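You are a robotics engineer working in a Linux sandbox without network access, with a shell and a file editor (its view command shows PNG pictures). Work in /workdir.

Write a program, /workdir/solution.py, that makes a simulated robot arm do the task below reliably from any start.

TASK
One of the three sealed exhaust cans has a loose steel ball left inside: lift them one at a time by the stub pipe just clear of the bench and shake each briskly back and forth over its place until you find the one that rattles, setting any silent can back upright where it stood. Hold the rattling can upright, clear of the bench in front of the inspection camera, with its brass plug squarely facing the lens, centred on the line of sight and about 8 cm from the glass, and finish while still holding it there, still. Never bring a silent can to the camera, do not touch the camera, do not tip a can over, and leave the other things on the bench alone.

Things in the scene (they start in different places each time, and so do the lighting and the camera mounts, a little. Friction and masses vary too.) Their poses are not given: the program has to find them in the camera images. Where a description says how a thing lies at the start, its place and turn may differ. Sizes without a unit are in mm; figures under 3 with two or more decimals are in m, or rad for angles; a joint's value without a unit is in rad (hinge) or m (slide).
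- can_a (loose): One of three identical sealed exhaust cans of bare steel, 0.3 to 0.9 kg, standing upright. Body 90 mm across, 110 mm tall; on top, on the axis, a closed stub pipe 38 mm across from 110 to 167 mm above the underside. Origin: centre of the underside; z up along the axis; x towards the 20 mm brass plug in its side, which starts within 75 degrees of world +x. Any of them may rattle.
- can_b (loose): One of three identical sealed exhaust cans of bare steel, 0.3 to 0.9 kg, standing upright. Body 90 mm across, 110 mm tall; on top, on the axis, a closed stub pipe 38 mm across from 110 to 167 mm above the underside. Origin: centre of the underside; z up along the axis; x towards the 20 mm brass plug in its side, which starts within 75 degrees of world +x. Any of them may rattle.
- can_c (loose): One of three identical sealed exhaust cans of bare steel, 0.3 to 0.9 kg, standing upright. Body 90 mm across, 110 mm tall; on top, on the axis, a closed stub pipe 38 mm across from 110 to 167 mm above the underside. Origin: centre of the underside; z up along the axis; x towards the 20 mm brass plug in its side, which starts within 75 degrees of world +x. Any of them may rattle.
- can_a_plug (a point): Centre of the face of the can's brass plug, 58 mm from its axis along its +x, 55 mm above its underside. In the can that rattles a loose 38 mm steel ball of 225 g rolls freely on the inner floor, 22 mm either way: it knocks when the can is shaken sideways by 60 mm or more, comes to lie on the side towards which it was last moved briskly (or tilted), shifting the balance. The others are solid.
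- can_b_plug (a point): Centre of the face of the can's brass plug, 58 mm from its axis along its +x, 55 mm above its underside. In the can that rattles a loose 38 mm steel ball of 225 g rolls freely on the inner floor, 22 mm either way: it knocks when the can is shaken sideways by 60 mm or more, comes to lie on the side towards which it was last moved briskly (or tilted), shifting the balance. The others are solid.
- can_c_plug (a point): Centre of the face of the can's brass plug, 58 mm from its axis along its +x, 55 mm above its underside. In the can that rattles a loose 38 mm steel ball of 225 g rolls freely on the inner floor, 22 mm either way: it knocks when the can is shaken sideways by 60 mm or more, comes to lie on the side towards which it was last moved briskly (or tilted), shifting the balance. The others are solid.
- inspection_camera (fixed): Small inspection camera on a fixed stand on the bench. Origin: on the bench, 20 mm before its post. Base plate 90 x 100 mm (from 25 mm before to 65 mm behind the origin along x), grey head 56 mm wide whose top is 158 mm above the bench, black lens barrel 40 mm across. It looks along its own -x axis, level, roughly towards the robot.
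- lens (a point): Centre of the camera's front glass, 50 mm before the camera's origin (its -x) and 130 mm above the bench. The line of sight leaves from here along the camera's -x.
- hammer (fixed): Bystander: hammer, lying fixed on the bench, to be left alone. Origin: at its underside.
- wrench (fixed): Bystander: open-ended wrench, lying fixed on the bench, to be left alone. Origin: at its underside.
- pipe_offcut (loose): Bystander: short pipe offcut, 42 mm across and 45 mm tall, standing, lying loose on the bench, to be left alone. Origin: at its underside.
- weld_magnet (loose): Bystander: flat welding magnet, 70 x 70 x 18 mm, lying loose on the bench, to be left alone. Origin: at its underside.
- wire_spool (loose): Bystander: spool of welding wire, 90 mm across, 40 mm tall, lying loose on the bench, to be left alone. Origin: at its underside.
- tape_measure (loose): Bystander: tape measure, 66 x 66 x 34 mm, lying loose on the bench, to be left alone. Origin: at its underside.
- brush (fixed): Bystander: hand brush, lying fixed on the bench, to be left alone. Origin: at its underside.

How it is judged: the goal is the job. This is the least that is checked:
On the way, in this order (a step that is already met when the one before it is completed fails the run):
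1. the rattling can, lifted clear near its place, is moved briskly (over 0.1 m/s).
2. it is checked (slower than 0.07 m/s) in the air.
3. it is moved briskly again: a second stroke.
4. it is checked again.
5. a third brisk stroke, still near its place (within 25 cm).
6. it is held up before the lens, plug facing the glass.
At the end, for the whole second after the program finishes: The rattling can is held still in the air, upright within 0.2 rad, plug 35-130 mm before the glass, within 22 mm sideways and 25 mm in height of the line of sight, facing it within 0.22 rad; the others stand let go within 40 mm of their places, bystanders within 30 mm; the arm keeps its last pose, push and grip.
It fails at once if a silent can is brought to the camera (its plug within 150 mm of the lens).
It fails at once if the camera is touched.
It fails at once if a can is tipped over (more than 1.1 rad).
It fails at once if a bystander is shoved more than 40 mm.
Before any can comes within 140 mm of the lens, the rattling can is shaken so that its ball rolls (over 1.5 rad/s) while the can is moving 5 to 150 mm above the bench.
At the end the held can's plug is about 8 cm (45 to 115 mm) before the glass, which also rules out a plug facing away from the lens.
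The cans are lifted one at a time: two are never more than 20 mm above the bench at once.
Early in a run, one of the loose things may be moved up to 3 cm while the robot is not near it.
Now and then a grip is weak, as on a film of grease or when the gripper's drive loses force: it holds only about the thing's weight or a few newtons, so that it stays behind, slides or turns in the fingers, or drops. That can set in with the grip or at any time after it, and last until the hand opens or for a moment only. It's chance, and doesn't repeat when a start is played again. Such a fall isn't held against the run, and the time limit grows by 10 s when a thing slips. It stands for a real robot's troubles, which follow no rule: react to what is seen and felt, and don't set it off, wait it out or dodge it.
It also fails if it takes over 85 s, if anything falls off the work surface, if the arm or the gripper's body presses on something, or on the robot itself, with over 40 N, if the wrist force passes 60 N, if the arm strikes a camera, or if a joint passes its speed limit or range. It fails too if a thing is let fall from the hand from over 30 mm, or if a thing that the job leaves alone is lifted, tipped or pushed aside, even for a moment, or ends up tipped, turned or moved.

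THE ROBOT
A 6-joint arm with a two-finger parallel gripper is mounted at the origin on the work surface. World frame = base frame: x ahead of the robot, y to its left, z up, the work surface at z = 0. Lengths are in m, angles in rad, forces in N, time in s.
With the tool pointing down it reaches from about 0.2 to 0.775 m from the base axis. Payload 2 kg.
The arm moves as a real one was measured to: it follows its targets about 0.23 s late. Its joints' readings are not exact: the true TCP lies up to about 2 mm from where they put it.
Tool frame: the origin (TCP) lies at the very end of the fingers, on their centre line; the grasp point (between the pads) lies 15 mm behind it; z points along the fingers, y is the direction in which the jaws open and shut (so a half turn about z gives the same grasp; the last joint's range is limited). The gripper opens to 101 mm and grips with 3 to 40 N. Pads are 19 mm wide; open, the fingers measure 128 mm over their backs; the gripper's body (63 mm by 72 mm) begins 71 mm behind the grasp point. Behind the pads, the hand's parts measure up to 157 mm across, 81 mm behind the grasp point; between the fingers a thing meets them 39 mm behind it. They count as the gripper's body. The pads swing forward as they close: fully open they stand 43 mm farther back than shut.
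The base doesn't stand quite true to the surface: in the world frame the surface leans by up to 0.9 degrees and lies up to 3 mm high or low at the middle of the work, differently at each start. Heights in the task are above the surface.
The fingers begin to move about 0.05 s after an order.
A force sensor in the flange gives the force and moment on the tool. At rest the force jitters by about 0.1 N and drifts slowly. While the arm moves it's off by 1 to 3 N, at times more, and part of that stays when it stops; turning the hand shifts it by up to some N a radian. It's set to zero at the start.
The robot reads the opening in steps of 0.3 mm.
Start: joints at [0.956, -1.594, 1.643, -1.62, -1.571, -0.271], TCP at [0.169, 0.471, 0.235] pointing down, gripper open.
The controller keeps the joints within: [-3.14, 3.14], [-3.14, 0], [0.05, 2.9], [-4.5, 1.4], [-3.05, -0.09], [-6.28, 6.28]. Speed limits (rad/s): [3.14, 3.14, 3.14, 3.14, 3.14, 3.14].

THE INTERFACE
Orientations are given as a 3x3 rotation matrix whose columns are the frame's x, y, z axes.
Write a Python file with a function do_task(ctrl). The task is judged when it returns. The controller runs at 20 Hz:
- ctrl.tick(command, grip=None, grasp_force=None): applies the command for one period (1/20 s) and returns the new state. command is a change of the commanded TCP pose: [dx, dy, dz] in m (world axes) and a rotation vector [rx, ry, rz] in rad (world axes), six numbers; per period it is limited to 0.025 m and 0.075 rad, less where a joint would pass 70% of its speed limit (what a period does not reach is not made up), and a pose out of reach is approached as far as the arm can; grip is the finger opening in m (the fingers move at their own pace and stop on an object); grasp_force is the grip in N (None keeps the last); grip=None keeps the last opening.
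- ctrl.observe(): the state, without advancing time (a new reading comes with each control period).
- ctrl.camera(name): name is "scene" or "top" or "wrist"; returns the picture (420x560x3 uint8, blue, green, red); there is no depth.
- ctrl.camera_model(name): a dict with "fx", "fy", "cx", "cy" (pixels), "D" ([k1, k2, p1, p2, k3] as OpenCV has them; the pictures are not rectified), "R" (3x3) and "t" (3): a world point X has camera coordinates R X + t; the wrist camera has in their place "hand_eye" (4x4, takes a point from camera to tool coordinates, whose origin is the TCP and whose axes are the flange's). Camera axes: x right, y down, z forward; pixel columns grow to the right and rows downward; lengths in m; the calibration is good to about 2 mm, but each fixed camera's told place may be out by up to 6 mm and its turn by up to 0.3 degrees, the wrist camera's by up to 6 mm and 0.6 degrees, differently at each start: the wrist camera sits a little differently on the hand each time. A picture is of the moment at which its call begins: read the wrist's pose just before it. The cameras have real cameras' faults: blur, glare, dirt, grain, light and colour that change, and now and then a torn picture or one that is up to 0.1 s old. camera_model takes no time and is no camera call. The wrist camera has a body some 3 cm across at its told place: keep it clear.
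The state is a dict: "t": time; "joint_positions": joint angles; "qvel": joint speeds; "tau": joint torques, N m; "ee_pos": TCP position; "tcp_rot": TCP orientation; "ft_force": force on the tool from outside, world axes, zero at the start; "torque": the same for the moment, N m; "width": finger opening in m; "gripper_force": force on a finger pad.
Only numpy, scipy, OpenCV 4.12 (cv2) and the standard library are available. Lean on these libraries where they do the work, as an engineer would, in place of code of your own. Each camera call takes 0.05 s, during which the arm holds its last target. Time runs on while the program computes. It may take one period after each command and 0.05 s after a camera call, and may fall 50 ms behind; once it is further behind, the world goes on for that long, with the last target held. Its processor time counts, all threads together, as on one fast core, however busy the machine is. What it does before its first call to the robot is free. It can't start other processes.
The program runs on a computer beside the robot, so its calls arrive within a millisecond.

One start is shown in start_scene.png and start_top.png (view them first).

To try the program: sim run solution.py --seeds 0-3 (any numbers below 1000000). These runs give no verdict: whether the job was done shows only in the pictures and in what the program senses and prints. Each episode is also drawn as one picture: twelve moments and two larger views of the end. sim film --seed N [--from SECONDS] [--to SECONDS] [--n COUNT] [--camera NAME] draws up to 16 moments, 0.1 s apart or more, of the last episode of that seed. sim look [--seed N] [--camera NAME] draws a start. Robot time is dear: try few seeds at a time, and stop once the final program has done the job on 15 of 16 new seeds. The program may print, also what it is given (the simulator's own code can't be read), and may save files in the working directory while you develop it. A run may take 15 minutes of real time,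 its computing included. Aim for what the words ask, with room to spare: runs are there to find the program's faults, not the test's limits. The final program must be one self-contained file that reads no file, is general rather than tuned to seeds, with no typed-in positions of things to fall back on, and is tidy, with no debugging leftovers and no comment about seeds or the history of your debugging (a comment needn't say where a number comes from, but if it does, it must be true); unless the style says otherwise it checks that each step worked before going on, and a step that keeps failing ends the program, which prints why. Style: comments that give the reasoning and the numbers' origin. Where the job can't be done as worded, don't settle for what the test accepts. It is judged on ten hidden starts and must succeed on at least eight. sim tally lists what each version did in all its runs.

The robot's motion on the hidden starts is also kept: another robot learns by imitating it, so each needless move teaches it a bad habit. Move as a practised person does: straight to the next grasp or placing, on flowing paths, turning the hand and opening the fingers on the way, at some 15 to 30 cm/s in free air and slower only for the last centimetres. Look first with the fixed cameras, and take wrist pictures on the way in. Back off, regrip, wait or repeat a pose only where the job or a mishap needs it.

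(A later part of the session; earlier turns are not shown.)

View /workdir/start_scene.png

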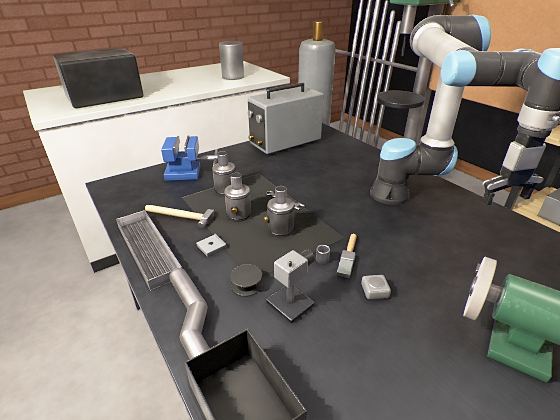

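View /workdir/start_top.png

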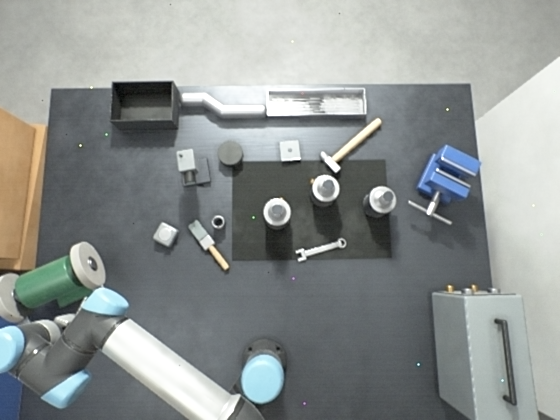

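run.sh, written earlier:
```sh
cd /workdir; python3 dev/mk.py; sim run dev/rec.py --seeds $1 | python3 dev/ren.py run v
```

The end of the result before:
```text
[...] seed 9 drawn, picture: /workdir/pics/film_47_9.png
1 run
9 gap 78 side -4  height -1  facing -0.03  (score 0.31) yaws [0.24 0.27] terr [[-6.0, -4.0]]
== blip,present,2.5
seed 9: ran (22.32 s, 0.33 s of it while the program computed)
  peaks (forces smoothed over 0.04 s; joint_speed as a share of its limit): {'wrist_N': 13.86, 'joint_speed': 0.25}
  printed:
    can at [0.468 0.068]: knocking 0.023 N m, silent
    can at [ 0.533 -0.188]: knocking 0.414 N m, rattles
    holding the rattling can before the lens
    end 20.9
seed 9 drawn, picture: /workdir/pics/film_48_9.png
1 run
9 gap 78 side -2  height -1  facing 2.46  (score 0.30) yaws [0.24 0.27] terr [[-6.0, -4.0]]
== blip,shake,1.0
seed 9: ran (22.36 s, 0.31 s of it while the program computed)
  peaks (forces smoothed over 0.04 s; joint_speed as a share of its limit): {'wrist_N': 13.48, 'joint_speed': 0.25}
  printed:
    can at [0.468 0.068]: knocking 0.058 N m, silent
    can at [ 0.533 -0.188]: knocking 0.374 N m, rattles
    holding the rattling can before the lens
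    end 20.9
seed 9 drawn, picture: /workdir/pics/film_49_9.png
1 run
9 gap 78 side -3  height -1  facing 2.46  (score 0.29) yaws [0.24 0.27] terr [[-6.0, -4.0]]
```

```bash
cd /workdir; for f in grease,shake,1.3 weak,present,3.0; do echo "== $f"; FAULT=$f bash dev/run.sh 9; python3 dev/end.py 9; done
sim run dev/cap.py --seeds 100-131 | python3 dev/ren.py still; sed -i 's/for n,(p,r,_) in/for n,(p,r) in/' dev/t1.py; OMP_NUM_THREADS=1 OPENBLAS_NUM_THREADS=1 python3 dev/t1.py "range(100,132)"
```

View /workdir/pics/z.png

View /workdir/pics/film_49_9.png

```text
== grease,shake,1.3
seed 9: ran (26.74 s, 0.34 s of it while the program computed)
  peaks (forces smoothed over 0.04 s; joint_speed as a share of its limit): {'wrist_N': 8.51, 'joint_speed': 0.25}
  printed:
    7.1 s: the can is slipping
    can at [0.468 0.068]: knocking 0.023 N m, silent
    can at [ 0.533 -0.188]: knocking 0.374 N m, rattles
    holding the rattling can before the lens
    end 25.3
seed 9 drawn, picture: /workdir/pics/film_50_9.png
1 run
9 gap 79 side -3  height -1  facing 2.46  (score 0.30) yaws [0.24 0.27] terr [[-6.0, -4.0]]
== weak,present,3.0
seed 9: ran (28.08 s, 0.33 s of it while the program computed)
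  peaks (forces smoothed over 0.04 s; joint_speed as a share of its limit): {'wrist_N': 19.26, 'joint_speed': 0.25}
  printed:
    can at [0.468 0.068]: knocking 0.021 N m, silent
    can at [ 0.533 -0.188]: knocking 0.389 N m, rattles
    19.9 s: the can is slipping
    holding the rattling can before the lens
    end 26.6
seed 9 drawn, picture: /workdir/pics/film_51_9.png
1 run
9 gap 79 side -2  height -1  facing 0.00  (score 0.31) yaws [0.24 0.27] terr [[-6.0, -4.0]]
100 0.37s [-2.6 -0.4  0. ] 0.7 [1.04 1.06 0.95 0.55 0.57 0.43] [0.597 0.326] 0.36 lensd 0.383
101 0.36s [-1.2  0.7 -1.5] 0.65 [1.3  1.31 1.27 0.53 0.68 0.53] [0.561 0.281] 0.09 lensd 0.195
102 0.34s [ 3.3 -1.1  6. ] 0.49 [1.11 1.18 1.09 0.42 0.48 0.51] [0.633 0.267] -0.1 lensd 0.300
103 0.33s [-0.8  3.4  0. ] 0.64 [1.11 1.18 1.06 0.55 0.54 0.64] [0.661 0.282] -0.16 lensd 0.294
104 0.35s [-1.7 -1.1 -0.8] 0.73 [1.3  1.39 1.33 0.45 0.39 0.63] [0.58  0.356] -0.09 lensd 0.339
105 0.33s [2.  5.6 1.5] 0.56 [1.06 1.19 1.11 0.59 0.57 0.65] [0.667 0.315] 0.21 lensd 0.378
106 0.34s [ 1.   0.7 -1.5] 0.48 [1.23 1.16 1.09 0.73 0.65 0.4 ] [0.62  0.316] -0.16 lensd 0.390
107 0.34s [1.1 2.3 2.2] 0.64 [1.21 1.09 1.19 0.44 0.58 0.7 ] [0.589 0.348] -0.03 lensd 0.265
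108 0.34s [-3.4 -0.7  3.8] 0.64 [1.18 1.2  1.1  0.45 0.63 0.52] [0.644 0.271] 0.12 lensd 0.284
109 0.35s [2.9 5.6 0.8] 0.65 [1.19 1.22 1.12 0.52 0.47 0.72] [0.632 0.356] -0.13 lensd 0.310
110 0.35s [-2.   0.4 -1.5] 0.62 [1.11 1.07 0.99 0.46 0.43 0.49] [0.617 0.416] 0.27 lensd 0.380
111 0.36s [-0.8  1.5  0. ] 0.7 [1.28 1.28 1.26 0.5  0.68 0.46] [0.599 0.384] 0.09 lensd 0.364
112 0.33s [2.1 3.8 0.7] 0.51 [1.23 1.17 1.07 0.42 0.48 0.44] [0.571 0.366] 0.23 lensd 0.342
113 0.33s [6.6 1.1 0.8] 0.57 [1.16 1.04 1.06 0.47 0.54 0.72] [0.643 0.341] 0.27 lensd 0.305
114 0.35s [-2.9  0.8  5.2] 0.48 [1.22 1.15 1.03 0.53 0.54 0.56] [0.605 0.378] 0.29 lensd 0.358
115 0.33s [ 3.  -0.4  7.5] 0.65 [1.16 1.05 1.   0.47 0.37 0.46] [0.645 0.376] -0.07 lensd 0.414
116 0.35s [ 5.8 -3.   3. ] 0.59 [1.11 1.16 0.99 0.51 0.58 0.57] [0.627 0.271] 0.17 lensd 0.249
117 0.35s [3.2 0.4 6.8] 0.65 [1.12 1.13 0.98 0.63 0.41 0.47] [0.634 0.313] 0.3 lensd 0.321
118 0.35s [ 1.6 -1.5  1.5] 0.35 [1.03 1.08 1.14 0.51 0.61 0.59] [0.583 0.273] 0.38 lensd 0.212
119 0.35s [-4.3  1.9 -3. ] 0.59 [1.08 1.2  1.12 0.47 0.45 0.66] [0.582 0.397] -0.13 lensd 0.377
120 0.34s [ 2. -3.  3.] 0.71 [1.1  1.28 1.06 0.69 0.53 0.48] [0.602 0.336] -0.12 lensd 0.312
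121 0.33s [ 5.2  3.4 -1.5] 0.56 [1.17 1.13 0.98 0.54 0.5  0.51] [0.605 0.376] 0.21 lensd 0.382
122 0.34s [-1.6  1.1  6. ] 0.34 [1.06 1.08 0.97 0.55 0.32 0.44] [0.553 0.329] 0.11 lensd 0.366
123 0.33s [ 0.8 -0.8 -2.3] 0.59 [1.01 0.79 0.88 0.37 0.57 0.47] [0.669 0.285] -0.09 lensd 0.295
124 0.33s [-2.8  0.8  3. ] 0.55 [1.24 1.15 1.14 0.44 0.61 0.42] [0.619 0.373] 0.02 lensd 0.400
125 0.34s [1.  2.3 0.8] 0.51 [1.18 1.12 1.07 0.5  0.57 0.55] [0.636 0.221] -0.06 lensd 0.162
126 0.35s [-0.3 -1.9  1.5] 0.63 [1.09 1.05 1.15 0.56 0.57 0.53] [0.603 0.321] 0.0 lensd 0.338
127 0.34s [-1.  -1.5  3. ] 0.68 [1.18 1.14 1.04 0.42 0.44 0.46] [0.603 0.379] -0.13 lensd 0.489
128 0.34s [5.3 3.8 1.5] 0.75 [1.15 1.04 0.99 0.45 0.67 0.44] [0.544 0.377] 0.35 lensd 0.431
129 0.35s [-1.3 -2.2  3. ] 0.72 [1.24 1.15 1.04 0.52 0.62 0.48] [0.665 0.234] 0.02 lensd 0.268
130 0.34s [-2.5  5.6  1.5] 0.51 [1.15 1.17 1.08 0.54 0.55 0.6 ] [0.626 0.222] -0.16 lensd 0.189
131 0.35s [ 3.5 -1.9  3. ] 0.74 [1.08 1.09 1.08 0.54 0.73 0.47] [0.544 0.198] -0.04 lensd 0.274
```

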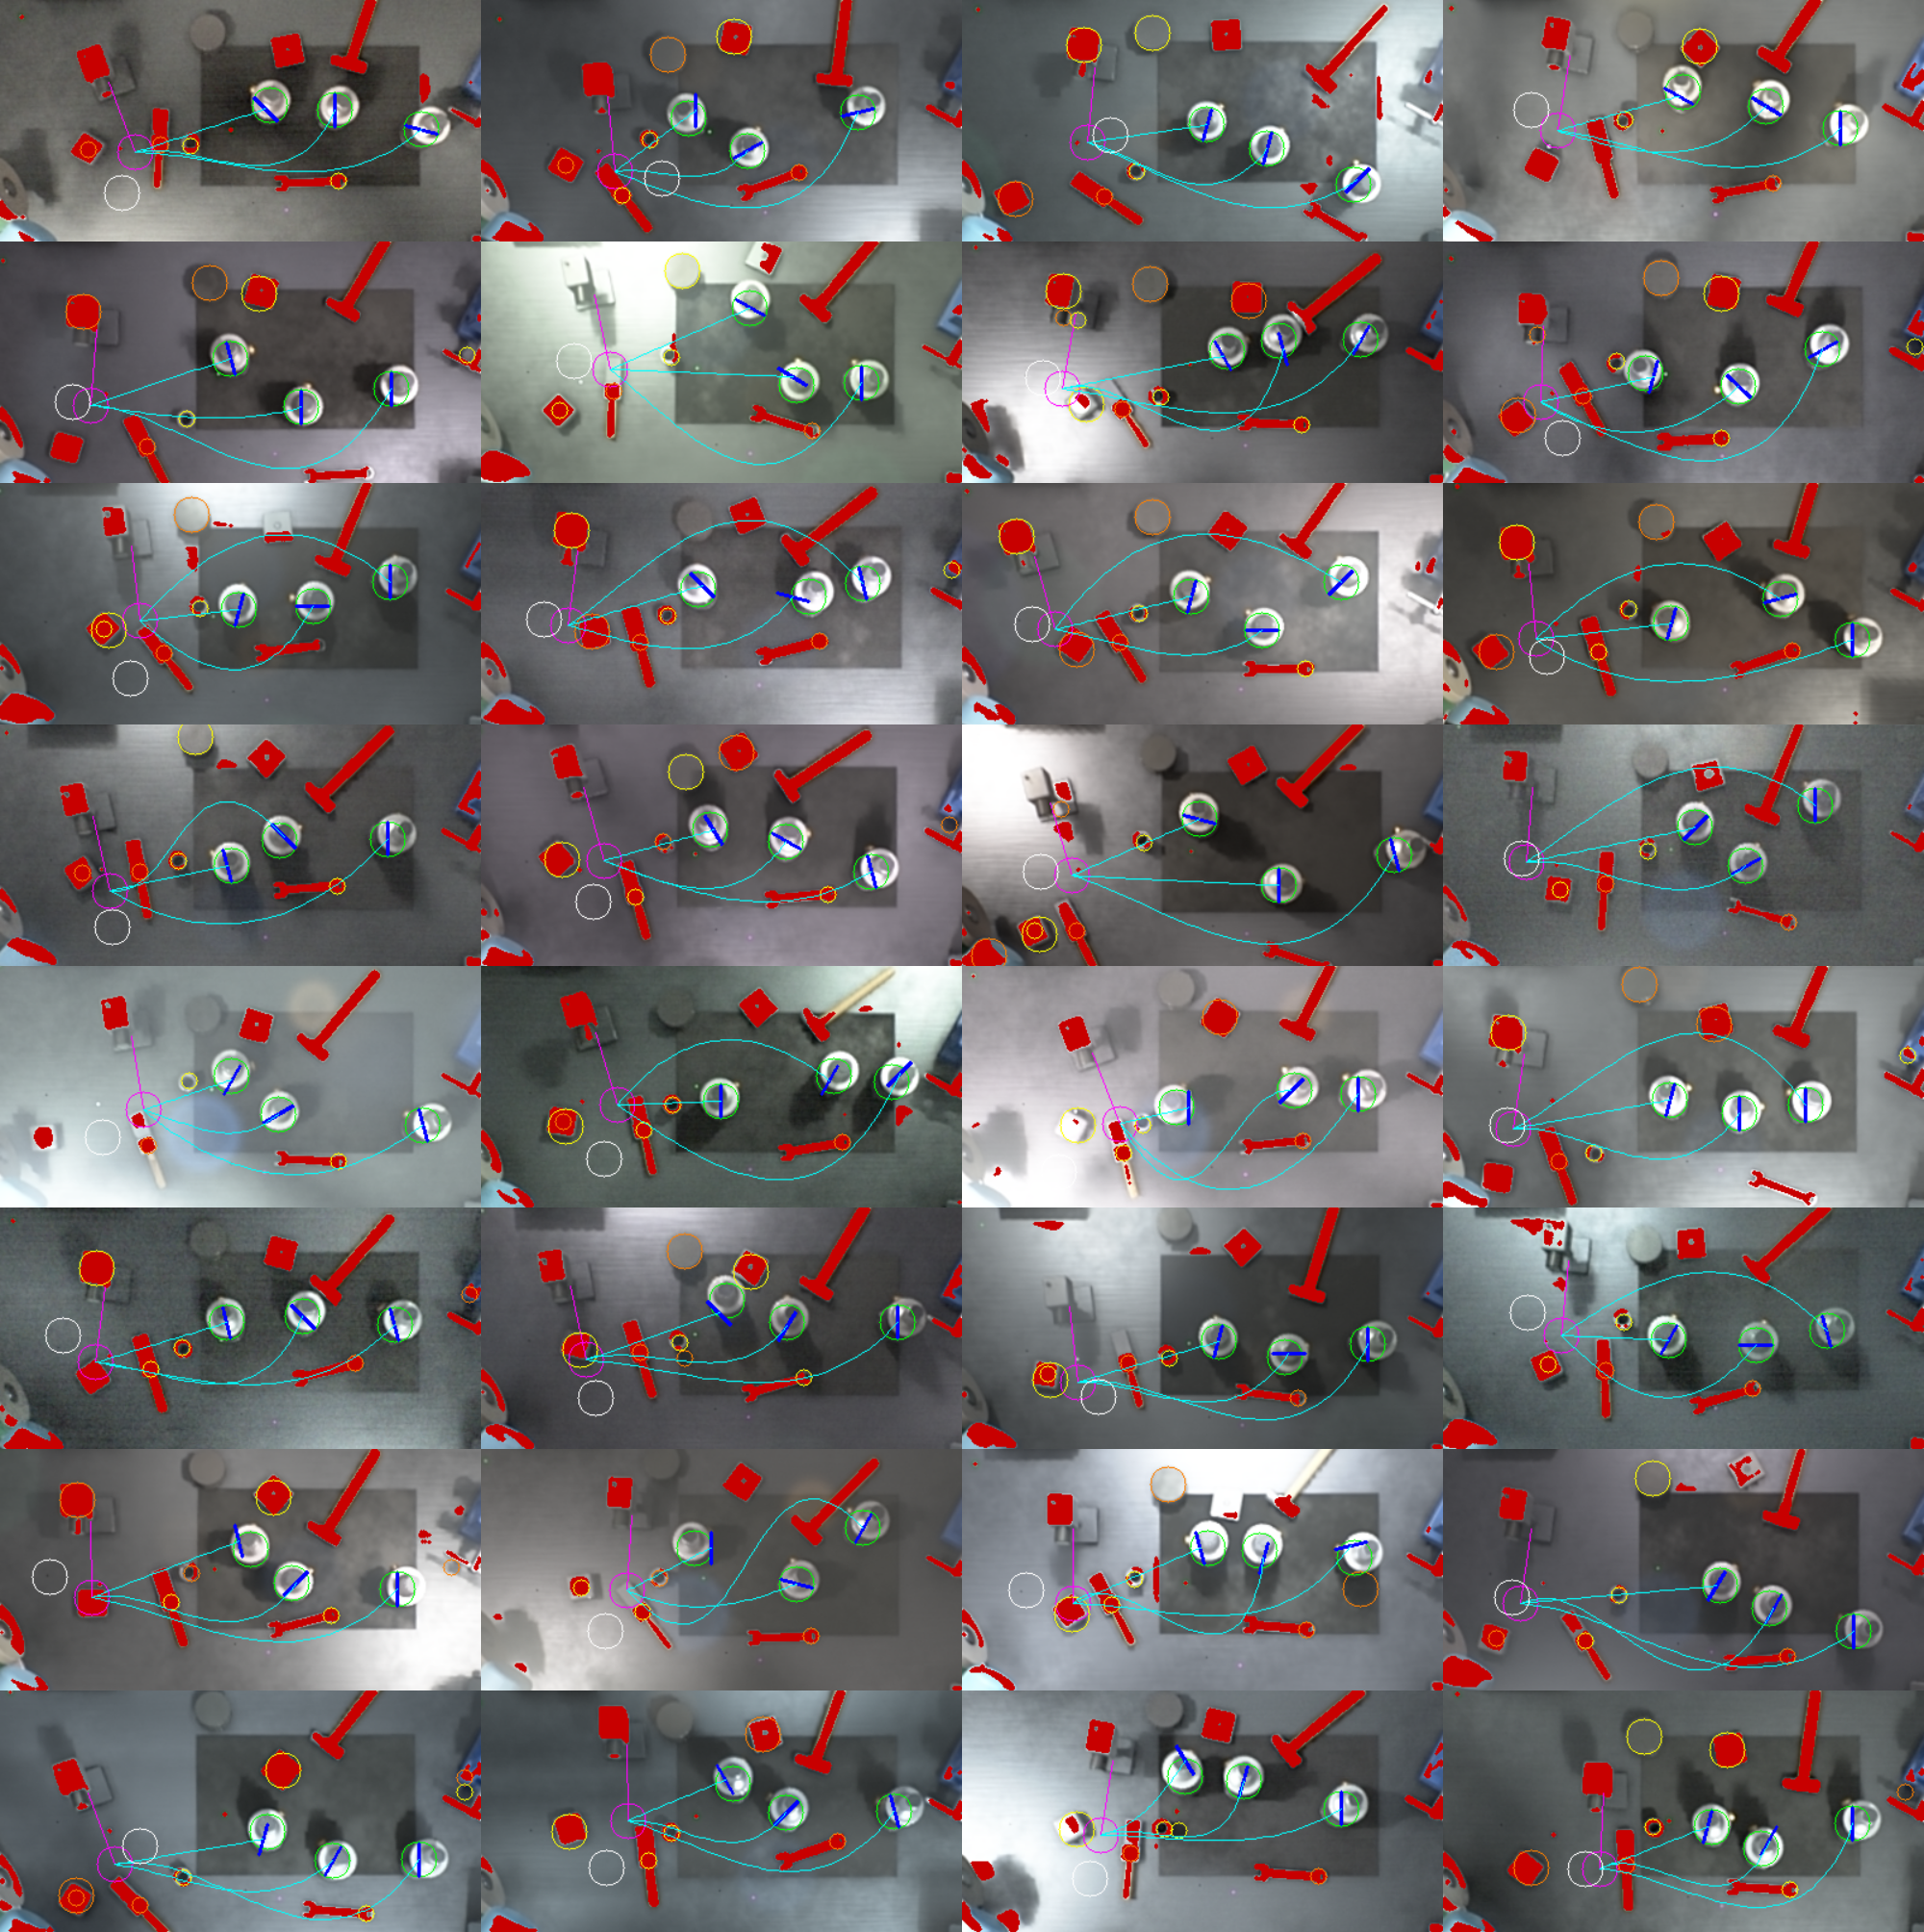

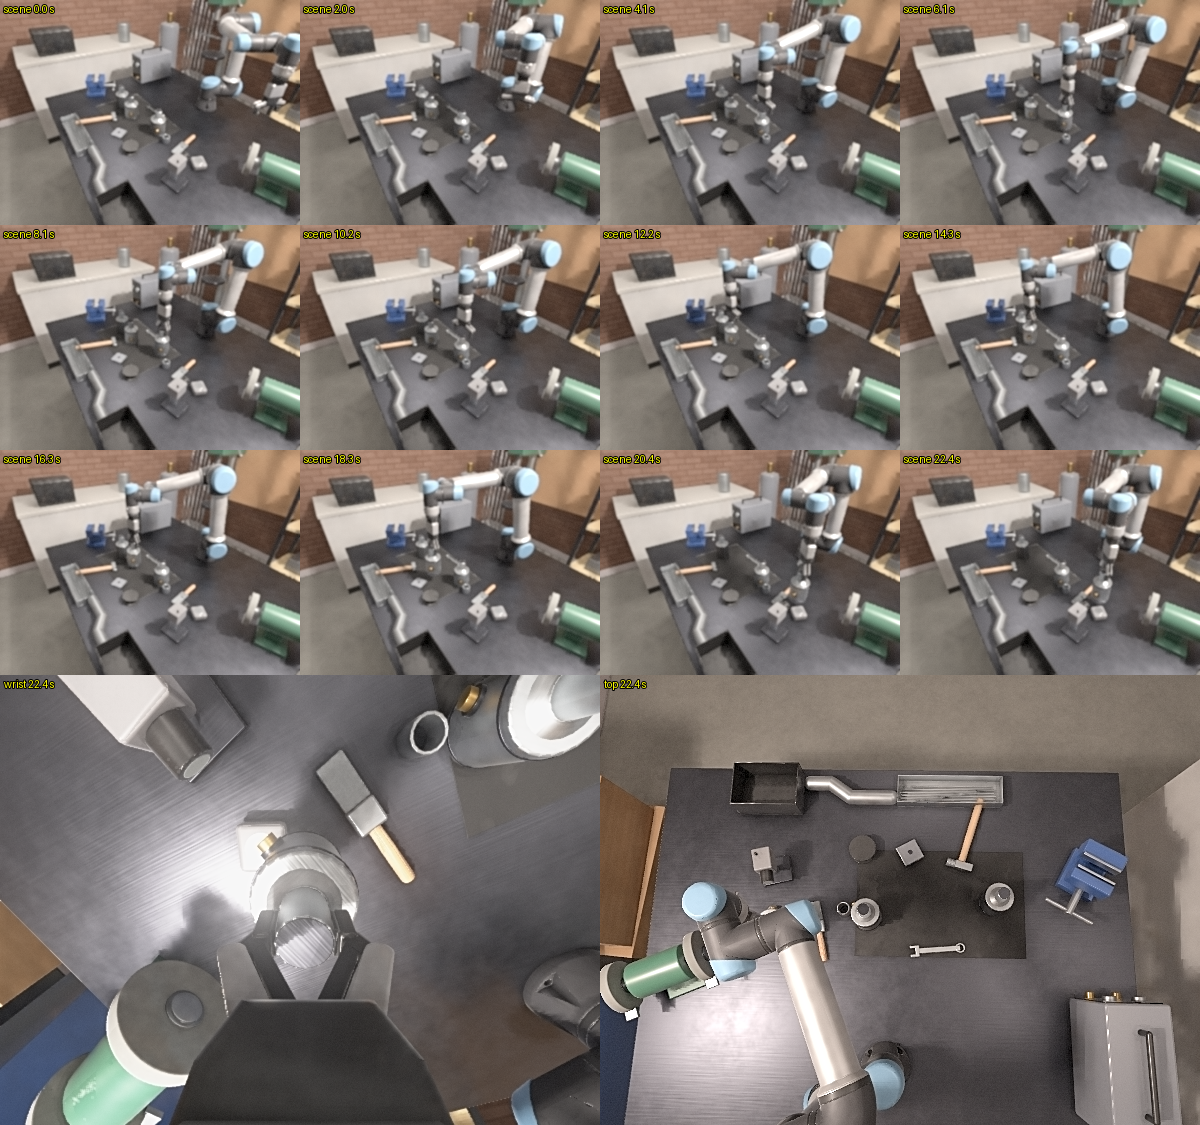

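```bash
cd /workdir; PYTHONPATH=dev python3 - <<'E'
from ed import *
rep("ROUND = 0.3          # roundness of a round bystander; the cans' shadows mostly score less\n","")
rep("def find_rounds(self, view, where):","def find_rounds(self, view, where, least):");rep("> ROUND:","> least:")
rep("self.find_rounds(top, ~hidden)","self.find_rounds(top, ~hidden, 0.3)  # from this far, a can's shadow often scores 0.2")
rep("< 0.17)\n","< 0.17, 0.2)\n")
rep("        end = self.bench.lens() - (STAND_OFF + PLUG_OUT) * heading(yaw) - [0, 0, PLUG_Z]\n","        end = self.bench.showing_place(can)\n")
rep("    def free_spot(self",'''    def showing_place(self, can):
        """Where to hold the can's underside: 8 cm off the glass, give or take 2 if it's crowded."""
        offs = STAND_OFF + np.array([0, -0.01, 0.01, -0.02, 0.02])[:, None]
        places = self.lens() - (offs + PLUG_OUT) * heading(self.inspection_pose()[1]) - [0, 0, PLUG_Z]
        gaps = np.minimum(self.gap_to_tall(places, can), 0.005)
        if gaps.max() < CAN_R - PLUG_OUT:
            raise Failure("another can stands in front of the lens")
        return places[gaps.argmax()]

    def free_spot(self''')
rep("        return shift, score\n","")
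save()
E
cat solution.py; awk 'length>100{print FILENAME": "FNR": "length}' solution.py
```

```text
"""Find the exhaust can that rattles and hold it up to the inspection camera.

Seeing:  steel on a grey bench has no colour or brightness to rely on, so things are found by
         matching their projected edges. The fixed cameras give the layout; the wrist camera
         corrects it on the way in and watches how the can sits in the fingers.
Feeling: a solid can loads the wrist with a moment proportional to its acceleration. What is
         left after fitting that is the ball's knocking.
Moving:  smooth sub-movements are added together, so each flows into the next.

Lengths are in m, angles in rad. A pose is (x, y, z, yaw) of the TCP, pointing down.
"""
from dataclasses import dataclass

import cv2
import numpy as np
from scipy import ndimage

cv2.setNumThreads(1)

# Sizes from the task description.
CAN_R, STUB_R, STUB_TOP = 0.045, 0.019, 0.167
PLUG_OUT, PLUG_Z = 0.058, 0.055
LENS_AHEAD, LENS_Z, HEAD_TOP = 0.050, 0.130, 0.158
STAND_OFF = 0.080
OFFCUT, SPOOL = (0.021, 0.045), (0.045, 0.040)  # (radius, height): the tallest bystanders

# Sizes the description leaves out, fitted to camera pictures.
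RIM, SHOULDER, STUB_CAP = (0.0445, 0.1055), (0.031, 0.111), (0.018, 0.167)  # (radius, height)
HEAD_FRONT, HEAD_BACK, HEAD_HALF, HEAD_BOTTOM, PLATE_TOP = -0.016, 0.050, 0.027, 0.106, 0.008
# Outline of a fully open fingertip as the wrist camera sees it, in tool coordinates.
FINGERTIP = np.array([[0.007, 0.0631, -0.0737], [0.007, 0.0632, -0.0435],
                      [0.007, 0.0506, -0.0435], [-0.0095, 0.0508, -0.0445],
                      [-0.0095, 0.0510, -0.0625]])

PERIOD = 0.05
LAG = 0.25           # the arm follows about 0.23 s late
SPEED = 0.20         # mean speed in free air, which peaks at about 0.3 m/s
OPEN = 0.101         # fully open, the pads stand back level with the stub's top and can't land on it
SHUT = 0.020         # well under the stub's 38 mm, so a lost can shows in the opening
LOST = 0.030         # an opening under this has no stub in it
GRIP_FORCE = 40.0    # the most there is: up to 0.9 kg is shaken by a smooth pipe
GRASP_Z = 0.126      # TCP above the can's underside: pads on the stub, clear of the shoulder
HOVER_Z = 0.195      # open fingertips pass over the stubs and the inspection camera
LIFT = 0.027         # just clear of the bench, which may be about 8 mm off level out here
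STROKE_TIME = 0.45
SWING = 0.050        # commanded; at this rate the arm's lag leaves about 37 mm each way,
SWING_TRUE = 0.040   # a stroke of over 70 mm where 60 mm make the ball knock
KNOCK = 0.11         # N m; solid cans measured 0.02 to 0.04, rattling ones 0.3 to 1.1
TRIES = 4

# The map of the bench covers the arm's reach ahead of the base.
CELL = 0.003
MAP_XY = np.stack(np.meshgrid(np.arange(0.2, 0.8, CELL), np.arange(-0.6, 0.6, CELL),
                              indexing="ij"), -1)


class Failure(Exception):
    """A step kept failing; the message says which."""


class Mishap(Exception):
    """The can is no longer held as it was."""


# ---------------------------------------------------------------- geometry

def heading(angle):
    return np.array([np.cos(angle), np.sin(angle), 0.0])


def turn(angle):
    c, s = np.cos(angle), np.sin(angle)
    return np.array([[c, -s, 0.0], [s, c, 0.0], [0.0, 0.0, 1.0]])


def wrap(angle):
    return (angle + np.pi) % (2 * np.pi) - np.pi


def flat_distance(a, b):
    return np.linalg.norm(np.asarray(a)[..., :2] - np.asarray(b)[..., :2], axis=-1)


def lattice(reach, step):
    """Offsets (n, 2) on a square grid about zero."""
    side = step * np.arange(-round(reach / step), round(reach / step) + 1)
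    return np.stack(np.meshgrid(side, side), -1).reshape(-1, 2)


# An edge model is an array (n, 2, 3): points on a thing's edges, each with its tangent.

def arc(radius, z, n, middle=0.0, half=np.pi):
    a = middle + half * ((2 * np.arange(n) + 1) / n - 1)
    return np.stack([np.c_[radius * np.cos(a), radius * np.sin(a), np.full(n, z)],
                     np.c_[-np.sin(a), np.cos(a), np.zeros(n)]], 1)


def polyline(corners, n):
    corners = np.asarray(corners, float)
    along = (np.arange(n)[:, None] + 0.5) / n
    return np.concatenate([
        np.stack([a + (b - a) * along, np.tile((b - a) / np.linalg.norm(b - a), (n, 1))], 1)
        for a, b in zip(corners, corners[1:])])


def can_edges(eye):
    """The can's edges seen from `eye` (relative to the can); the stub hides the far side."""
    towards, distance = np.arctan2(eye[1], eye[0]), np.hypot(eye[0], eye[1])
    edges = [arc(*RIM, 44, towards, 2.1), arc(*SHOULDER, 18, towards, 1.8), arc(*STUB_CAP, 18)]
    for radius, low, high in (CAN_R, 0.02, 0.09), (STUB_R, 0.128, 0.16):
        if distance > 2.5 * radius:  # from nearly overhead the flanks don't show
            for side in -1, 1:
                x, y, _ = radius * heading(towards + side * np.arccos(radius / distance))
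                edges.append(polyline([[x, y, low], [x, y, high]], 5))
    return np.concatenate(edges)


def head_top_edges():
    f, b, w, z = HEAD_FRONT, HEAD_BACK, HEAD_HALF, HEAD_TOP
    return polyline([[f, -w, z], [b, -w, z], [b, w, z], [f, w, z], [f, -w, z]], 9)


def inspection_edges(eye):
    """The inspection camera's visible edges, for `eye` in that camera's own frame."""
    f, b, low, p = HEAD_FRONT, HEAD_BACK, HEAD_BOTTOM, PLATE_TOP
    near, plate = np.sign(eye[1]) * HEAD_HALF, np.sign(eye[1]) * 0.05
    edges = [head_top_edges(), polyline([[f, near, low], [b, near, low]], 8),
             polyline([[-0.025, 0, p], [-0.025, plate, p]], 6),
             polyline([[-0.025, plate, p], [0.065, plate, p]], 12)]
    if eye[0] > 0:  # seen from behind
        edges += [polyline([[b, near, low], [b, -near, low], [b, -near, HEAD_TOP]], 7),
                  polyline([[f, near, low], [f, near, HEAD_TOP]], 6),
                  polyline([[0.065, plate, p], [0.065, 0, p], [0.065, -plate, p],
                            [0.02, -plate, p]], 6)]
    across = np.array([0.0, LENS_Z - eye[2], eye[1]])
    across *= 0.020 / np.linalg.norm(across)
    barrel = np.array([[-LENS_AHEAD, 0, LENS_Z], [f - 0.005, 0, LENS_Z]])
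    return np.concatenate(edges + [polyline(barrel + across, 4), polyline(barrel - across, 4)])


# ---------------------------------------------------------------- pictures

def edge_field(grey):
    """Gradients scaled to about 1 on any clear edge, so that glare doesn't outvote shape."""
    gx, gy = cv2.Sobel(grey, -1, 1, 0), cv2.Sobel(grey, -1, 0, 1)
    size = cv2.magnitude(gx, gy)
    size += 1.5 + 2 * np.median(size[::4, ::4])  # the median stands for the picture's grain
    return cv2.merge([gx / size, gy / size])


class View:
    """A picture together with the pose (world to camera) it was taken from."""

    def __init__(self, picture, model, rotation, translation):
        self.bgr = np.float32(picture)
        self.rotation, self.translation = rotation, translation
        self.eye = -rotation.T @ translation
        self.model = model
        # The square root evens out the contrast between dark and bright places.
        grey = np.sqrt(cv2.cvtColor(self.bgr, cv2.COLOR_BGR2GRAY) + 5)
        self.grey = cv2.GaussianBlur(grey, (0, 0), 0.9)
        self.field = edge_field(self.grey)

    def pixels(self, points):
        """Like cv2.projectPoints (radial terms only), without its costly Jacobians."""
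        m = self.model
        x, y, z = np.float32(self.rotation @ points.reshape(-1, 3).T + self.translation[:, None])
        x, y = x / z, y / z
        r2 = x * x + y * y
        scale = 1 + r2 * (float(m["D"][0]) + r2 * float(m["D"][1]))
        uv = np.stack([m["fx"] * scale * x + m["cx"], m["fy"] * scale * y + m["cy"]], -1)
        return np.float32(uv).reshape(points.shape[:-1] + (2,))

    def sample(self, image, points):
        return cv2.remap(image, self.pixels(points), None, cv2.INTER_LINEAR,
                         borderMode=cv2.BORDER_REPLICATE)

    def support(self, edges, places):
        """How well the picture bears out each point of an edge model, at each place."""
        points = edges[:, 0] + places.mean(0)
        along = self.pixels(points + 0.001 * edges[:, 1]) - self.pixels(points)
        tx, ty = (along / (np.linalg.norm(along, axis=1, keepdims=True) + 1e-6)).T
        gx, gy = cv2.split(self.sample(self.field, edges[:, 0] + places[:, None]))
        # Edges that cross the model count against it, or any busy patch would score.
        return np.abs(gx * ty - gy * tx) - 0.5 * np.abs(gx * tx + gy * ty)

    def roundness(self, edges, place):
        """Support of the weaker points: high for a faint circle, low for a bright square."""
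        return np.percentile(self.support(edges, place[None]), 25)

    def locate(self, edges, guess, reach, depth=0.0, step=0.003):
        """Best (place, score) within `reach` sideways and `depth` up or down of the guess.

        The score is about 0.1 on nothing and 0.5 on the thing. Height is searched along
        the line of sight, where it changes only the apparent size.
        """
        sight = self.eye - guess - edges[:, 0].mean(0)
        sight = sight / abs(sight[2])
        for _ in range(3):
            flat = np.pad(lattice(reach, step), ((0, 0), (0, 1)))
            heights = np.linspace(-depth, depth, 2 * round(depth / step / 2) + 1)
            places = (guess + flat + heights[:, None, None] * sight).reshape(-1, 3)
            scores = self.support(edges, places).mean(1)
            guess = places[scores.argmax()]
            reach, depth, step = step, min(depth, 2 * step), step / 2
        return guess, float(scores.max())

    def locate_can(self, guess, reach, depth=0.0):
        return self.locate(can_edges(self.eye - guess), guess, reach, depth)

    def find_can(self, guess, reach, depth=0.0):
        """The can's place in a wrist view, or None.

        Haze can halve the score, but a true fit still beats its surroundings by 1.4 times or more.
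        """
        place, score = self.locate_can(guess, reach, depth)
        around = np.pad(lattice(0.03, 0.003), ((0, 0), (0, 1)))
        around = place + around[np.linalg.norm(around, axis=1) > 0.008]
        rival = self.support(can_edges(self.eye - place), around).mean(1).max()
        return place if score > max(0.18, 1.25 * rival) else None

    def plan(self, image, z):
        """The image redrawn on the bench map, true for things at height z."""
        return self.sample(image, np.dstack([MAP_XY, np.full(MAP_XY.shape[:2], z)]))

    def plan_edges(self, z):
        """Edge directions on the map as doubled angles, which ignore light-or-dark."""
        gy, gx = cv2.split(edge_field(self.plan(self.grey, z)))
        return cv2.merge([gx * gx - gy * gy, 2 * gx * gy])


def plan_match(plan_edges, edges):
    """Score of a level edge model at every cell of the map."""
    cells = np.rint(edges[:, 0, :2] / CELL).astype(int)
    half = np.abs(cells).max()
    tx, ty = edges[:, 1, 0], edges[:, 1, 1]
    score = 0
    for channel, weights in zip(cv2.split(plan_edges), (ty * ty - tx * tx, -2 * tx * ty)):
        kernel = np.zeros((2 * half + 1, 2 * half + 1), np.float32)
        np.add.at(kernel, tuple((cells + half).T), weights / len(edges))
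        score = score + cv2.filter2D(channel, -1, kernel, borderType=cv2.BORDER_CONSTANT)
    return score


def peaks(score, count):
    """Map cells of the highest local maxima."""
    cells = np.argwhere(score == ndimage.maximum_filter(score, 21))
    return [tuple(c) for c in cells[np.argsort(-score[tuple(cells.T)])[:count]]]


def on_bench(cell):
    return np.r_[MAP_XY[cell], 0.0]


def find_plug(view, place, expected=None):
    """World direction of the plug on the can at `place`, or None if it doesn't show.

    An `expected` direction stands unless the plug is plainly gone from there and elsewhere:
    under a lifted can, a tool's wooden handle may pass for brass.
    """
    eye = view.eye - place
    step = 0.02
    angles = np.arctan2(eye[1], eye[0]) + np.arange(-2.1, 2.1, step)
    # Points on the plug's upper side (it is 20 mm across), tried at every angle.
    out, side = (g.ravel() for g in np.meshgrid([0.051, 0.054, 0.057], np.linspace(-8, 8, 7) / 1e3))
    c, s = np.cos(angles)[:, None], np.sin(angles)[:, None]
    z = np.broadcast_to(PLUG_Z + np.sqrt(0.01 ** 2 - side ** 2) / 2, (len(angles), len(side)))
    blue, green, red = cv2.split(view.sample(
        view.bgr, place + np.dstack([out * c - side * s, out * s + side * c, z])))
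    brass = ((red - blue) / (red + green + blue + 60)).mean(1)
    # A plug is brassy where both its neighbourhoods are not, unlike a wooden handle or a flare.
    n = round(0.4 / step)
    contrast = brass[n:-n] - np.maximum(brass[:-2 * n], brass[2 * n:])
    best = contrast.argmax()
    if expected is not None:
        there = contrast[np.abs(wrap(angles[n:-n] - expected)).argmin()]
        if contrast[best] < 0.06 or there > 0.4 * contrast[best]:
            return expected
    if contrast[best] < 0.025:
        return None
    weights = np.clip(contrast - contrast[best] / 2, 0, None)
    weights[np.abs(np.arange(len(weights)) - best) > n] = 0
    return wrap(np.average(angles[n:-n], weights=weights))


# ---------------------------------------------------------------- the bench

@dataclass(eq=False)
class Can:
    place: np.ndarray          # centre of the underside, where it last stood
    seen_from_top: np.ndarray  # the same as first told by the top camera
    home: np.ndarray = None    # where it stood when it was first gripped
    plug: float = None         # world direction of the plug as it stands
    knock: float = 0.0


class Bench:
    """Where everything is."""

    def __init__(self, top, scene):
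        self.cans = self.find_cans(top, scene)
        self.inspection_fits = self.find_inspection_camera(top, scene)
        self.top_errors = []
        self.find_bystanders(top)

    @staticmethod
    def find_cans(top, scene):
        """Round rims from above; the side view tells a can from the spool of the same width."""
        found = []
        for cell in peaks(plan_match(top.plan_edges(RIM[1]), arc(*RIM, 96)), 6):
            place, score = top.locate_can(on_bench(cell), 0.006)
            found.append((score + scene.locate_can(place, 0.018)[1], place))
        found.sort(key=lambda f: -f[0])
        if found[2][0] < 0.7:
            raise Failure("three cans are not to be seen")
        return [Can(place, place) for _, place in found[:3]]

    @staticmethod
    def find_inspection_camera(top, scene):
        """The (origin, yaw) of the inspection camera by each fixed camera."""
        def fit(view, origin, yaws, reach):
            fits = []
            for yaw in yaws:
                edges = inspection_edges((view.eye - origin) @ turn(yaw)) @ turn(yaw).T
                fits.append((*view.locate(edges, origin, reach), yaw))
            return max(fits, key=lambda f: f[1])

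        # Candidates are level rectangles like the head's top, looking back towards the robot.
        # Either camera may propose them, since glare can hide the head from the other.
< truncated lines 330-624 >
....003, 0.009)[0][2] / 2
                    place = view.locate_can(np.r_[place[:2], height], 0.006)[0]
                can.place = place
                plug = find_plug(view, place)
                can.plug = can.plug if plug is None else plug
                return view
            self.arm.run(0.1)
        raise Failure("the can is not standing where it should be")

    def reach_for(self, can):
        """Go over the can, look at it from there, and come down round its stub."""
        arm = self.arm
        arm.grip = OPEN
        # Plugs start within 75 degrees of +x, so with yaw 0 the wrist camera is on their side.
        yaw = 0.0 if can.plug is None else self.grasp_yaw(can)
        arm.move([*can.place[:2], HOVER_Z, yaw])
        arm.finish()
        view = self.sight(can, 0.045, gauge=True)
        for yaw in (0.0, 0.9, -0.9):
            if can.plug is None:
                arm.move([*can.place[:2], HOVER_Z, yaw])
                arm.finish(LAG)
                view = self.sight(can, 0.015)
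        if can.plug is None:
            raise Failure("the can's plug is not to be seen")
        # Most of the sideways correction is made before the fingers are level with the stub.
        aside = flat_distance(can.place, arm.goal)
        duration = arm.move([*can.place[:2], HOVER_Z, self.grasp_yaw(can)])
        arm.move([*arm.goal[:2], can.place[2] + GRASP_Z, arm.goal[3]], 0.7,
                 delay=max(0.0, duration - 0.7, (duration - 0.3) * (aside > 0.015)))
        arm.tick()
        self.bench.refresh(view, can)
        return self.come_down(can)

    def grasp_yaw(self, can):
        """The least turn that leaves the plug in the wrist camera's sight beside the fingers."""
        now = self.arm.goal[3]
        return now + wrap(can.plug - now) - np.clip(wrap(can.plug - now), -0.7, 0.7)

    def come_down(self, can):
        """Finish the descent, feeling for an obstacle, and centre on the stub once more."""
        arm = self.arm
        before = arm.lift_force(5)
        for _ in range(TRIES):
            if arm.finish(0.2, until=lambda: arm.state["ft_force"][2] > before + 8):
                arm.halt()
                arm.move([*arm.goal[:2], HOVER_Z, arm.goal[3]], 0.3)
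                raise Mishap("the fingers met something on the way down")
            view = self.sight(can, 0.045)  # it may have been moved since the last picture
            aside = flat_distance(can.place, arm.goal)
            arm.move([*can.place[:2], can.place[2] + GRASP_Z, arm.goal[3]], 0.15 + 8 * aside)
            if aside < 0.01:  # so little is made good while the fingers close
                return view
        raise Failure("could not centre the hand over the can")

    def close(self, can, view):
        """Grip the stub, looking over the neighbours in `view` while the fingers travel."""
        arm = self.arm
        arm.grip = SHUT
        arm.tick()
        self.bench.refresh(view, can)
        arm.run(0.2)
        self.empty_force = arm.lift_force(5)  # the fingers have not reached the stub yet
        arm.run(0.8, until=lambda: arm.state["gripper_force"] > 0.5 * GRIP_FORCE)
        arm.tick()
        if can.home is None:
            can.home = can.place
            self.bench.note_top_error(can)
        self.seat = (can.place - arm.goal[:3]) @ turn(arm.goal[3])
        self.plug_in_hand = wrap(can.plug - arm.goal[3])
        self.weight = 0.0
        if abs(arm.state["width"] - 2 * STUB_R) > 0.004:
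            raise Mishap("the fingers did not close on the stub")
        if arm.state["gripper_force"] < 0.4 * GRIP_FORCE:
            raise Mishap("the grip is weak")

    def lift(self, to):
        """Lift the gripped can just clear and over `to`, and see that it came along."""
        arm = self.arm
        arm.move(arm.goal + [0, 0, LIFT, 0], 0.4)
        self.move_over(to, 0.4, delay=0.05)
        arm.finish(0.2)
        weight = self.empty_force - arm.lift_force()
        if weight < 1.2:  # the lightest can weighs 2.9 N
            raise Mishap("the can stayed behind")
        self.seat = self.check_seat(0.004)  # closing may have nudged it a little
        self.weight = weight

    def move_over(self, point, duration=None, delay=0.0):
        goal = self.arm.goal
        return self.arm.move([*(point[:2] - (turn(goal[3]) @ self.seat)[:2]), *goal[2:]],
                             duration, delay)

    # -- watching the grip

    def losing_grip(self):
        """The pads have lost their force or the stub, or the can's weight has gone."""
        state = self.arm.state
        # The force wanders by about 1 N, so a loss under 2.2 N isn't believed.
        gone = self.arm.lift_force() - self.empty_force + self.weight > max(2.2, 0.6 * self.weight)
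        return (state["gripper_force"] < 0.4 * GRIP_FORCE
                or abs(state["width"] - 2 * STUB_R) > 0.004 or gone)

    def measure_seat(self, slide=0.0):
        """The held can's seat, if it has slid by no more than `slide`, else None; notes the plug."""
        view, pose = self.arm.look(), self.arm.pose()
        guess = pose[:3] + turn(pose[3]) @ self.seat - [0, 0, slide / 2]
        place = view.find_can(guess, 0.024, 0.6 * slide)
        if place is None:
            return None
        self.plug_in_hand = wrap(find_plug(view, place, pose[3] + self.plug_in_hand) - pose[3])
        return (place - pose[:3]) @ turn(pose[3])

    def check_seat(self, tolerance):
        """Raise Mishap if the can has slid or swung in the fingers; else return how it sits.

        Both show as a shift along the hand's x: a swing directly, a slide by 0.4 mm for each
        mm, because the camera looks in aslant. That is surer than going by apparent size.
        """
        if self.arm.state["gripper_force"] < 0.4 * GRIP_FORCE:
            raise Mishap("the grip is weak")
        for _ in range(2):  # one bad picture is no slip
            seat = self.measure_seat()
            if seat is not None and abs(seat[0] - self.seat[0]) < tolerance:
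                return seat
        if seat is None:  # either it has slid far, or glare hides it and the feel must do
            seat = self.measure_seat(0.04)
            if (seat is None or seat[2] > self.seat[2] - 0.01) and not self.losing_grip():
                return self.seat
        raise Mishap("the can moved in the fingers")

    def finish_holding(self, extra=0.0):
        """Finish the movement; stop at once if the grip fails."""
        if self.arm.finish(extra, until=self.losing_grip):
            self.arm.halt()
            raise Mishap("the can is slipping")

    # -- shaking, setting down, showing

    def shake(self, direction):
        """Five brisk strokes, out from the middle and back to it; returns the knocking."""
        arm = self.arm
        middle, swing = arm.goal, SWING * np.r_[direction, 0.0, 0.0]
        first = len(arm.history)
        # The first turn comes from rest, where the lag takes less off the swing.
        turns = [(0.8, 0.3), (-1, STROKE_TIME), (1, STROKE_TIME), (-1, STROKE_TIME),
                 (1, STROKE_TIME), (-0.85, STROKE_TIME), (0, 0.3)]
        delay = 0.0
        for share, duration in turns:
            delay += arm.move(middle + share * swing, duration, delay)
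        self.finish_holding(0.1)
        knock = knocking(arm.history[first + 8:], direction)
        self.check_seat(0.0025)
        return knock

    def set_down(self, can, spot):
        """Stand the can on `spot`, creeping the last mm until the bench takes its weight."""
        arm = self.arm
        duration = self.move_over(spot)
        delay = max(0.0, duration - 0.25)
        arm.move([*arm.goal[:2], spot[2] - self.seat[2] + 0.008, arm.goal[3]], 0.45, delay)
        arm.add(lambda u: np.array([0, 0, -0.03 * u, 0]), 1.8, delay + 0.35)
        # A weak grip lets the can slide back up instead, so running out of travel is no failure.
        arm.finish(LAG, until=lambda: arm.state["ft_force"][2] > self.empty_force + 1.5)
        arm.halt()
        self.let_go(can)

    def let_go(self, can):
        arm = self.arm
        pose = arm.pose()
        can.place = np.r_[(pose[:3] + turn(pose[3]) @ self.seat)[:2], can.place[2]]
        can.plug = wrap(pose[3] + self.plug_in_hand)
        arm.grip = OPEN
        if not arm.run(1.0, until=lambda: arm.state["width"] > 0.055):
            raise Failure("the gripper does not open")

    def carry(self, can, end, yaw, height):
        """Start the held can along a clear curve to `end`, turning and rising on the way."""
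        arm = self.arm
        start = arm.goal[:3] + turn(arm.goal[3]) @ self.seat
        curve = self.bench.plan_carry(can, start, end)
        covered = np.r_[0, np.cumsum(np.linalg.norm(np.diff(curve, axis=0), axis=1))]
        swivel = wrap(yaw - arm.goal[3])
        # The curve is the can's; the TCP is off it by the few mm of the seat, which turn too.
        slip = ((turn(arm.goal[3]) - turn(yaw)) @ self.seat)[:2]

        def offset(u):
            xy = [np.interp(ease(u) * covered[-1], covered, c) for c in (curve - curve[0]).T]
            return np.r_[xy + ease(u) * slip, 0.0, ease(u) * swivel]

        # It is over the bystanders before it has gone more than a few mm sideways.
        rise = height - start[2]
        arm.move(arm.goal + [0, 0, rise, 0], 0.45)
        arm.add(offset, max(0.5 + covered[-1] / SPEED, 1.3 * abs(swivel)), 0.2 * (rise > 0.005))

    def present(self, can):
        """Hold the plug on the line of sight, facing the glass, and see that it stays there."""
        arm = self.arm
        _, yaw = self.bench.inspection_pose()
        end = self.bench.showing_place(can)
        for _ in range(TRIES):
            plug = self.plug_in_hand
            self.carry(can, end, yaw - plug, end[2])
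            self.finish_holding(LAG + 0.1)
            self.check_seat(0.0025)
            pose = arm.pose()
            if (abs(wrap(pose[3] + self.plug_in_hand - yaw)) < 0.08
                    and np.linalg.norm(pose[:3] + turn(pose[3]) @ self.seat - end) < 0.007):
                return
        raise Failure("the can would not line up with the lens")

    def still_held(self):
        """After an alarm: is the lifted can sitting firmly just as it did?"""
        if self.arm.grip != SHUT or not self.weight or self.arm.state["width"] < LOST:
            return False
        self.arm.run(LAG)
        try:
            self.check_seat(0.0025)
        except Mishap:
            return False
        return not self.losing_grip()

    def put_away(self, can):
        """Stand a badly held can on the bench and open; False if it has fallen out."""
        arm = self.arm
        seat = self.measure_seat(0.04) if arm.state["width"] > LOST else None
        if arm.state["width"] < LOST:
            return False
        self.seat = self.seat if seat is None else seat
        pose = arm.pose()
        if pose[2] + self.seat[2] - can.place[2] < 0.008:
            self.let_go(can)
        elif pose[2] < can.home[2] + GRASP_Z + LIFT + 0.01:  # still where it was shaken
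            self.set_down(can, can.home)
        else:
            # A failing grip won't last the way home. The can may have sunk on to a bystander,
            # so it goes up before it goes sideways.
            spot = self.bench.free_spot(can, pose)
            height = max(pose[2] + self.seat[2], OFFCUT[1] + 0.02)
            self.carry(can, spot, pose[3], height)
            if arm.finish(-0.2, until=lambda: arm.state["width"] < LOST):
                arm.halt()
                return False
            self.set_down(can, spot)
        return True

    def recover(self, can):
        """After a mishap: get the can standing and the open hand round its stub again."""
        arm = self.arm
        if arm.grip == OPEN:
            return self.reach_for(can)
        if self.put_away(can):
            arm.run(0.2)
            self.sight(can, 0.045)
            arm.move([*can.place[:2], can.place[2] + GRASP_Z, self.grasp_yaw(can)])
            return self.come_down(can)
        # It has fallen out: rise clear, let it settle, and find where it came to rest.
        can.place = np.r_[arm.goal[:2], can.place[2]]
        can.plug = wrap(arm.goal[3] + self.plug_in_hand)
        arm.grip = OPEN
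        arm.move([*arm.goal[:2], max(HOVER_Z, arm.goal[2]), arm.goal[3]], 0.4)
        arm.finish(0.4)
        self.sight(can, 0.1)
        return self.reach_for(can)

    def listen(self, can, direction):
        """Shake the can, a second time if the answer is doubtful; True if it rattles."""
        can.knock = self.shake(direction)
        if KNOCK / 1.6 < can.knock < KNOCK * 1.6:
            can.knock = self.shake(direction)
        rattles = can.knock > KNOCK
        print(f"can at {can.home[:2].round(3)}: knocking {can.knock:.3f} N m,",
              "rattles" if rattles else "silent")
        return rattles

    def handle(self, can):
        """Shake one can. Hold it to the camera if it rattles (True), else put it back."""
        arm = self.arm
        rattles = False
        for attempt in range(TRIES + 1):
            try:
                if not (attempt and self.still_held()):
                    self.close(can, self.recover(can) if attempt else self.reach_for(can))
                    centre, direction = self.bench.plan_shake(can)
                    self.lift(can.place if rattles else centre)
                elif not rattles:
                    arm.run(self.move_over(centre))
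                rattles = rattles or self.listen(can, direction)
                if rattles:
                    self.present(can)
                    return True
                self.set_down(can, can.home)
                arm.move([*arm.goal[:2], HOVER_Z, arm.goal[3]], 0.5)
                arm.run(0.2)  # the fingers are above the stub before the next move gathers pace
                return False
            except Mishap as mishap:
                print(f"{arm.state['t']:.1f} s: {mishap}")
        raise Failure("could not keep hold of the can")

    def run(self):
        """Nearest can first. Should all seem silent, try again, likeliest first."""
        waiting = list(self.bench.cans)
        while waiting:
            can = min(waiting, key=lambda c: flat_distance(c.place, self.arm.goal))
            waiting.remove(can)
            if self.handle(can):
                return
        for can in sorted(self.bench.cans, key=lambda c: -c.knock):
            if self.handle(can):
                return
        raise Failure("none of the cans rattles")


def do_task(ctrl):
    try:
        Job(ctrl).run()
        print("holding the rattling can before the lens")
    except Failure as failure:
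        print(f"stopped: {failure}")
solution.py: 38: 101
solution.py: 337: 105
solution.py: 369: 102
solution.py: 446: 101
solution.py: 450: 102
solution.py: 463: 102
solution.py: 473: 108
solution.py: 563: 105
solution.py: 596: 102
solution.py: 728: 101
```

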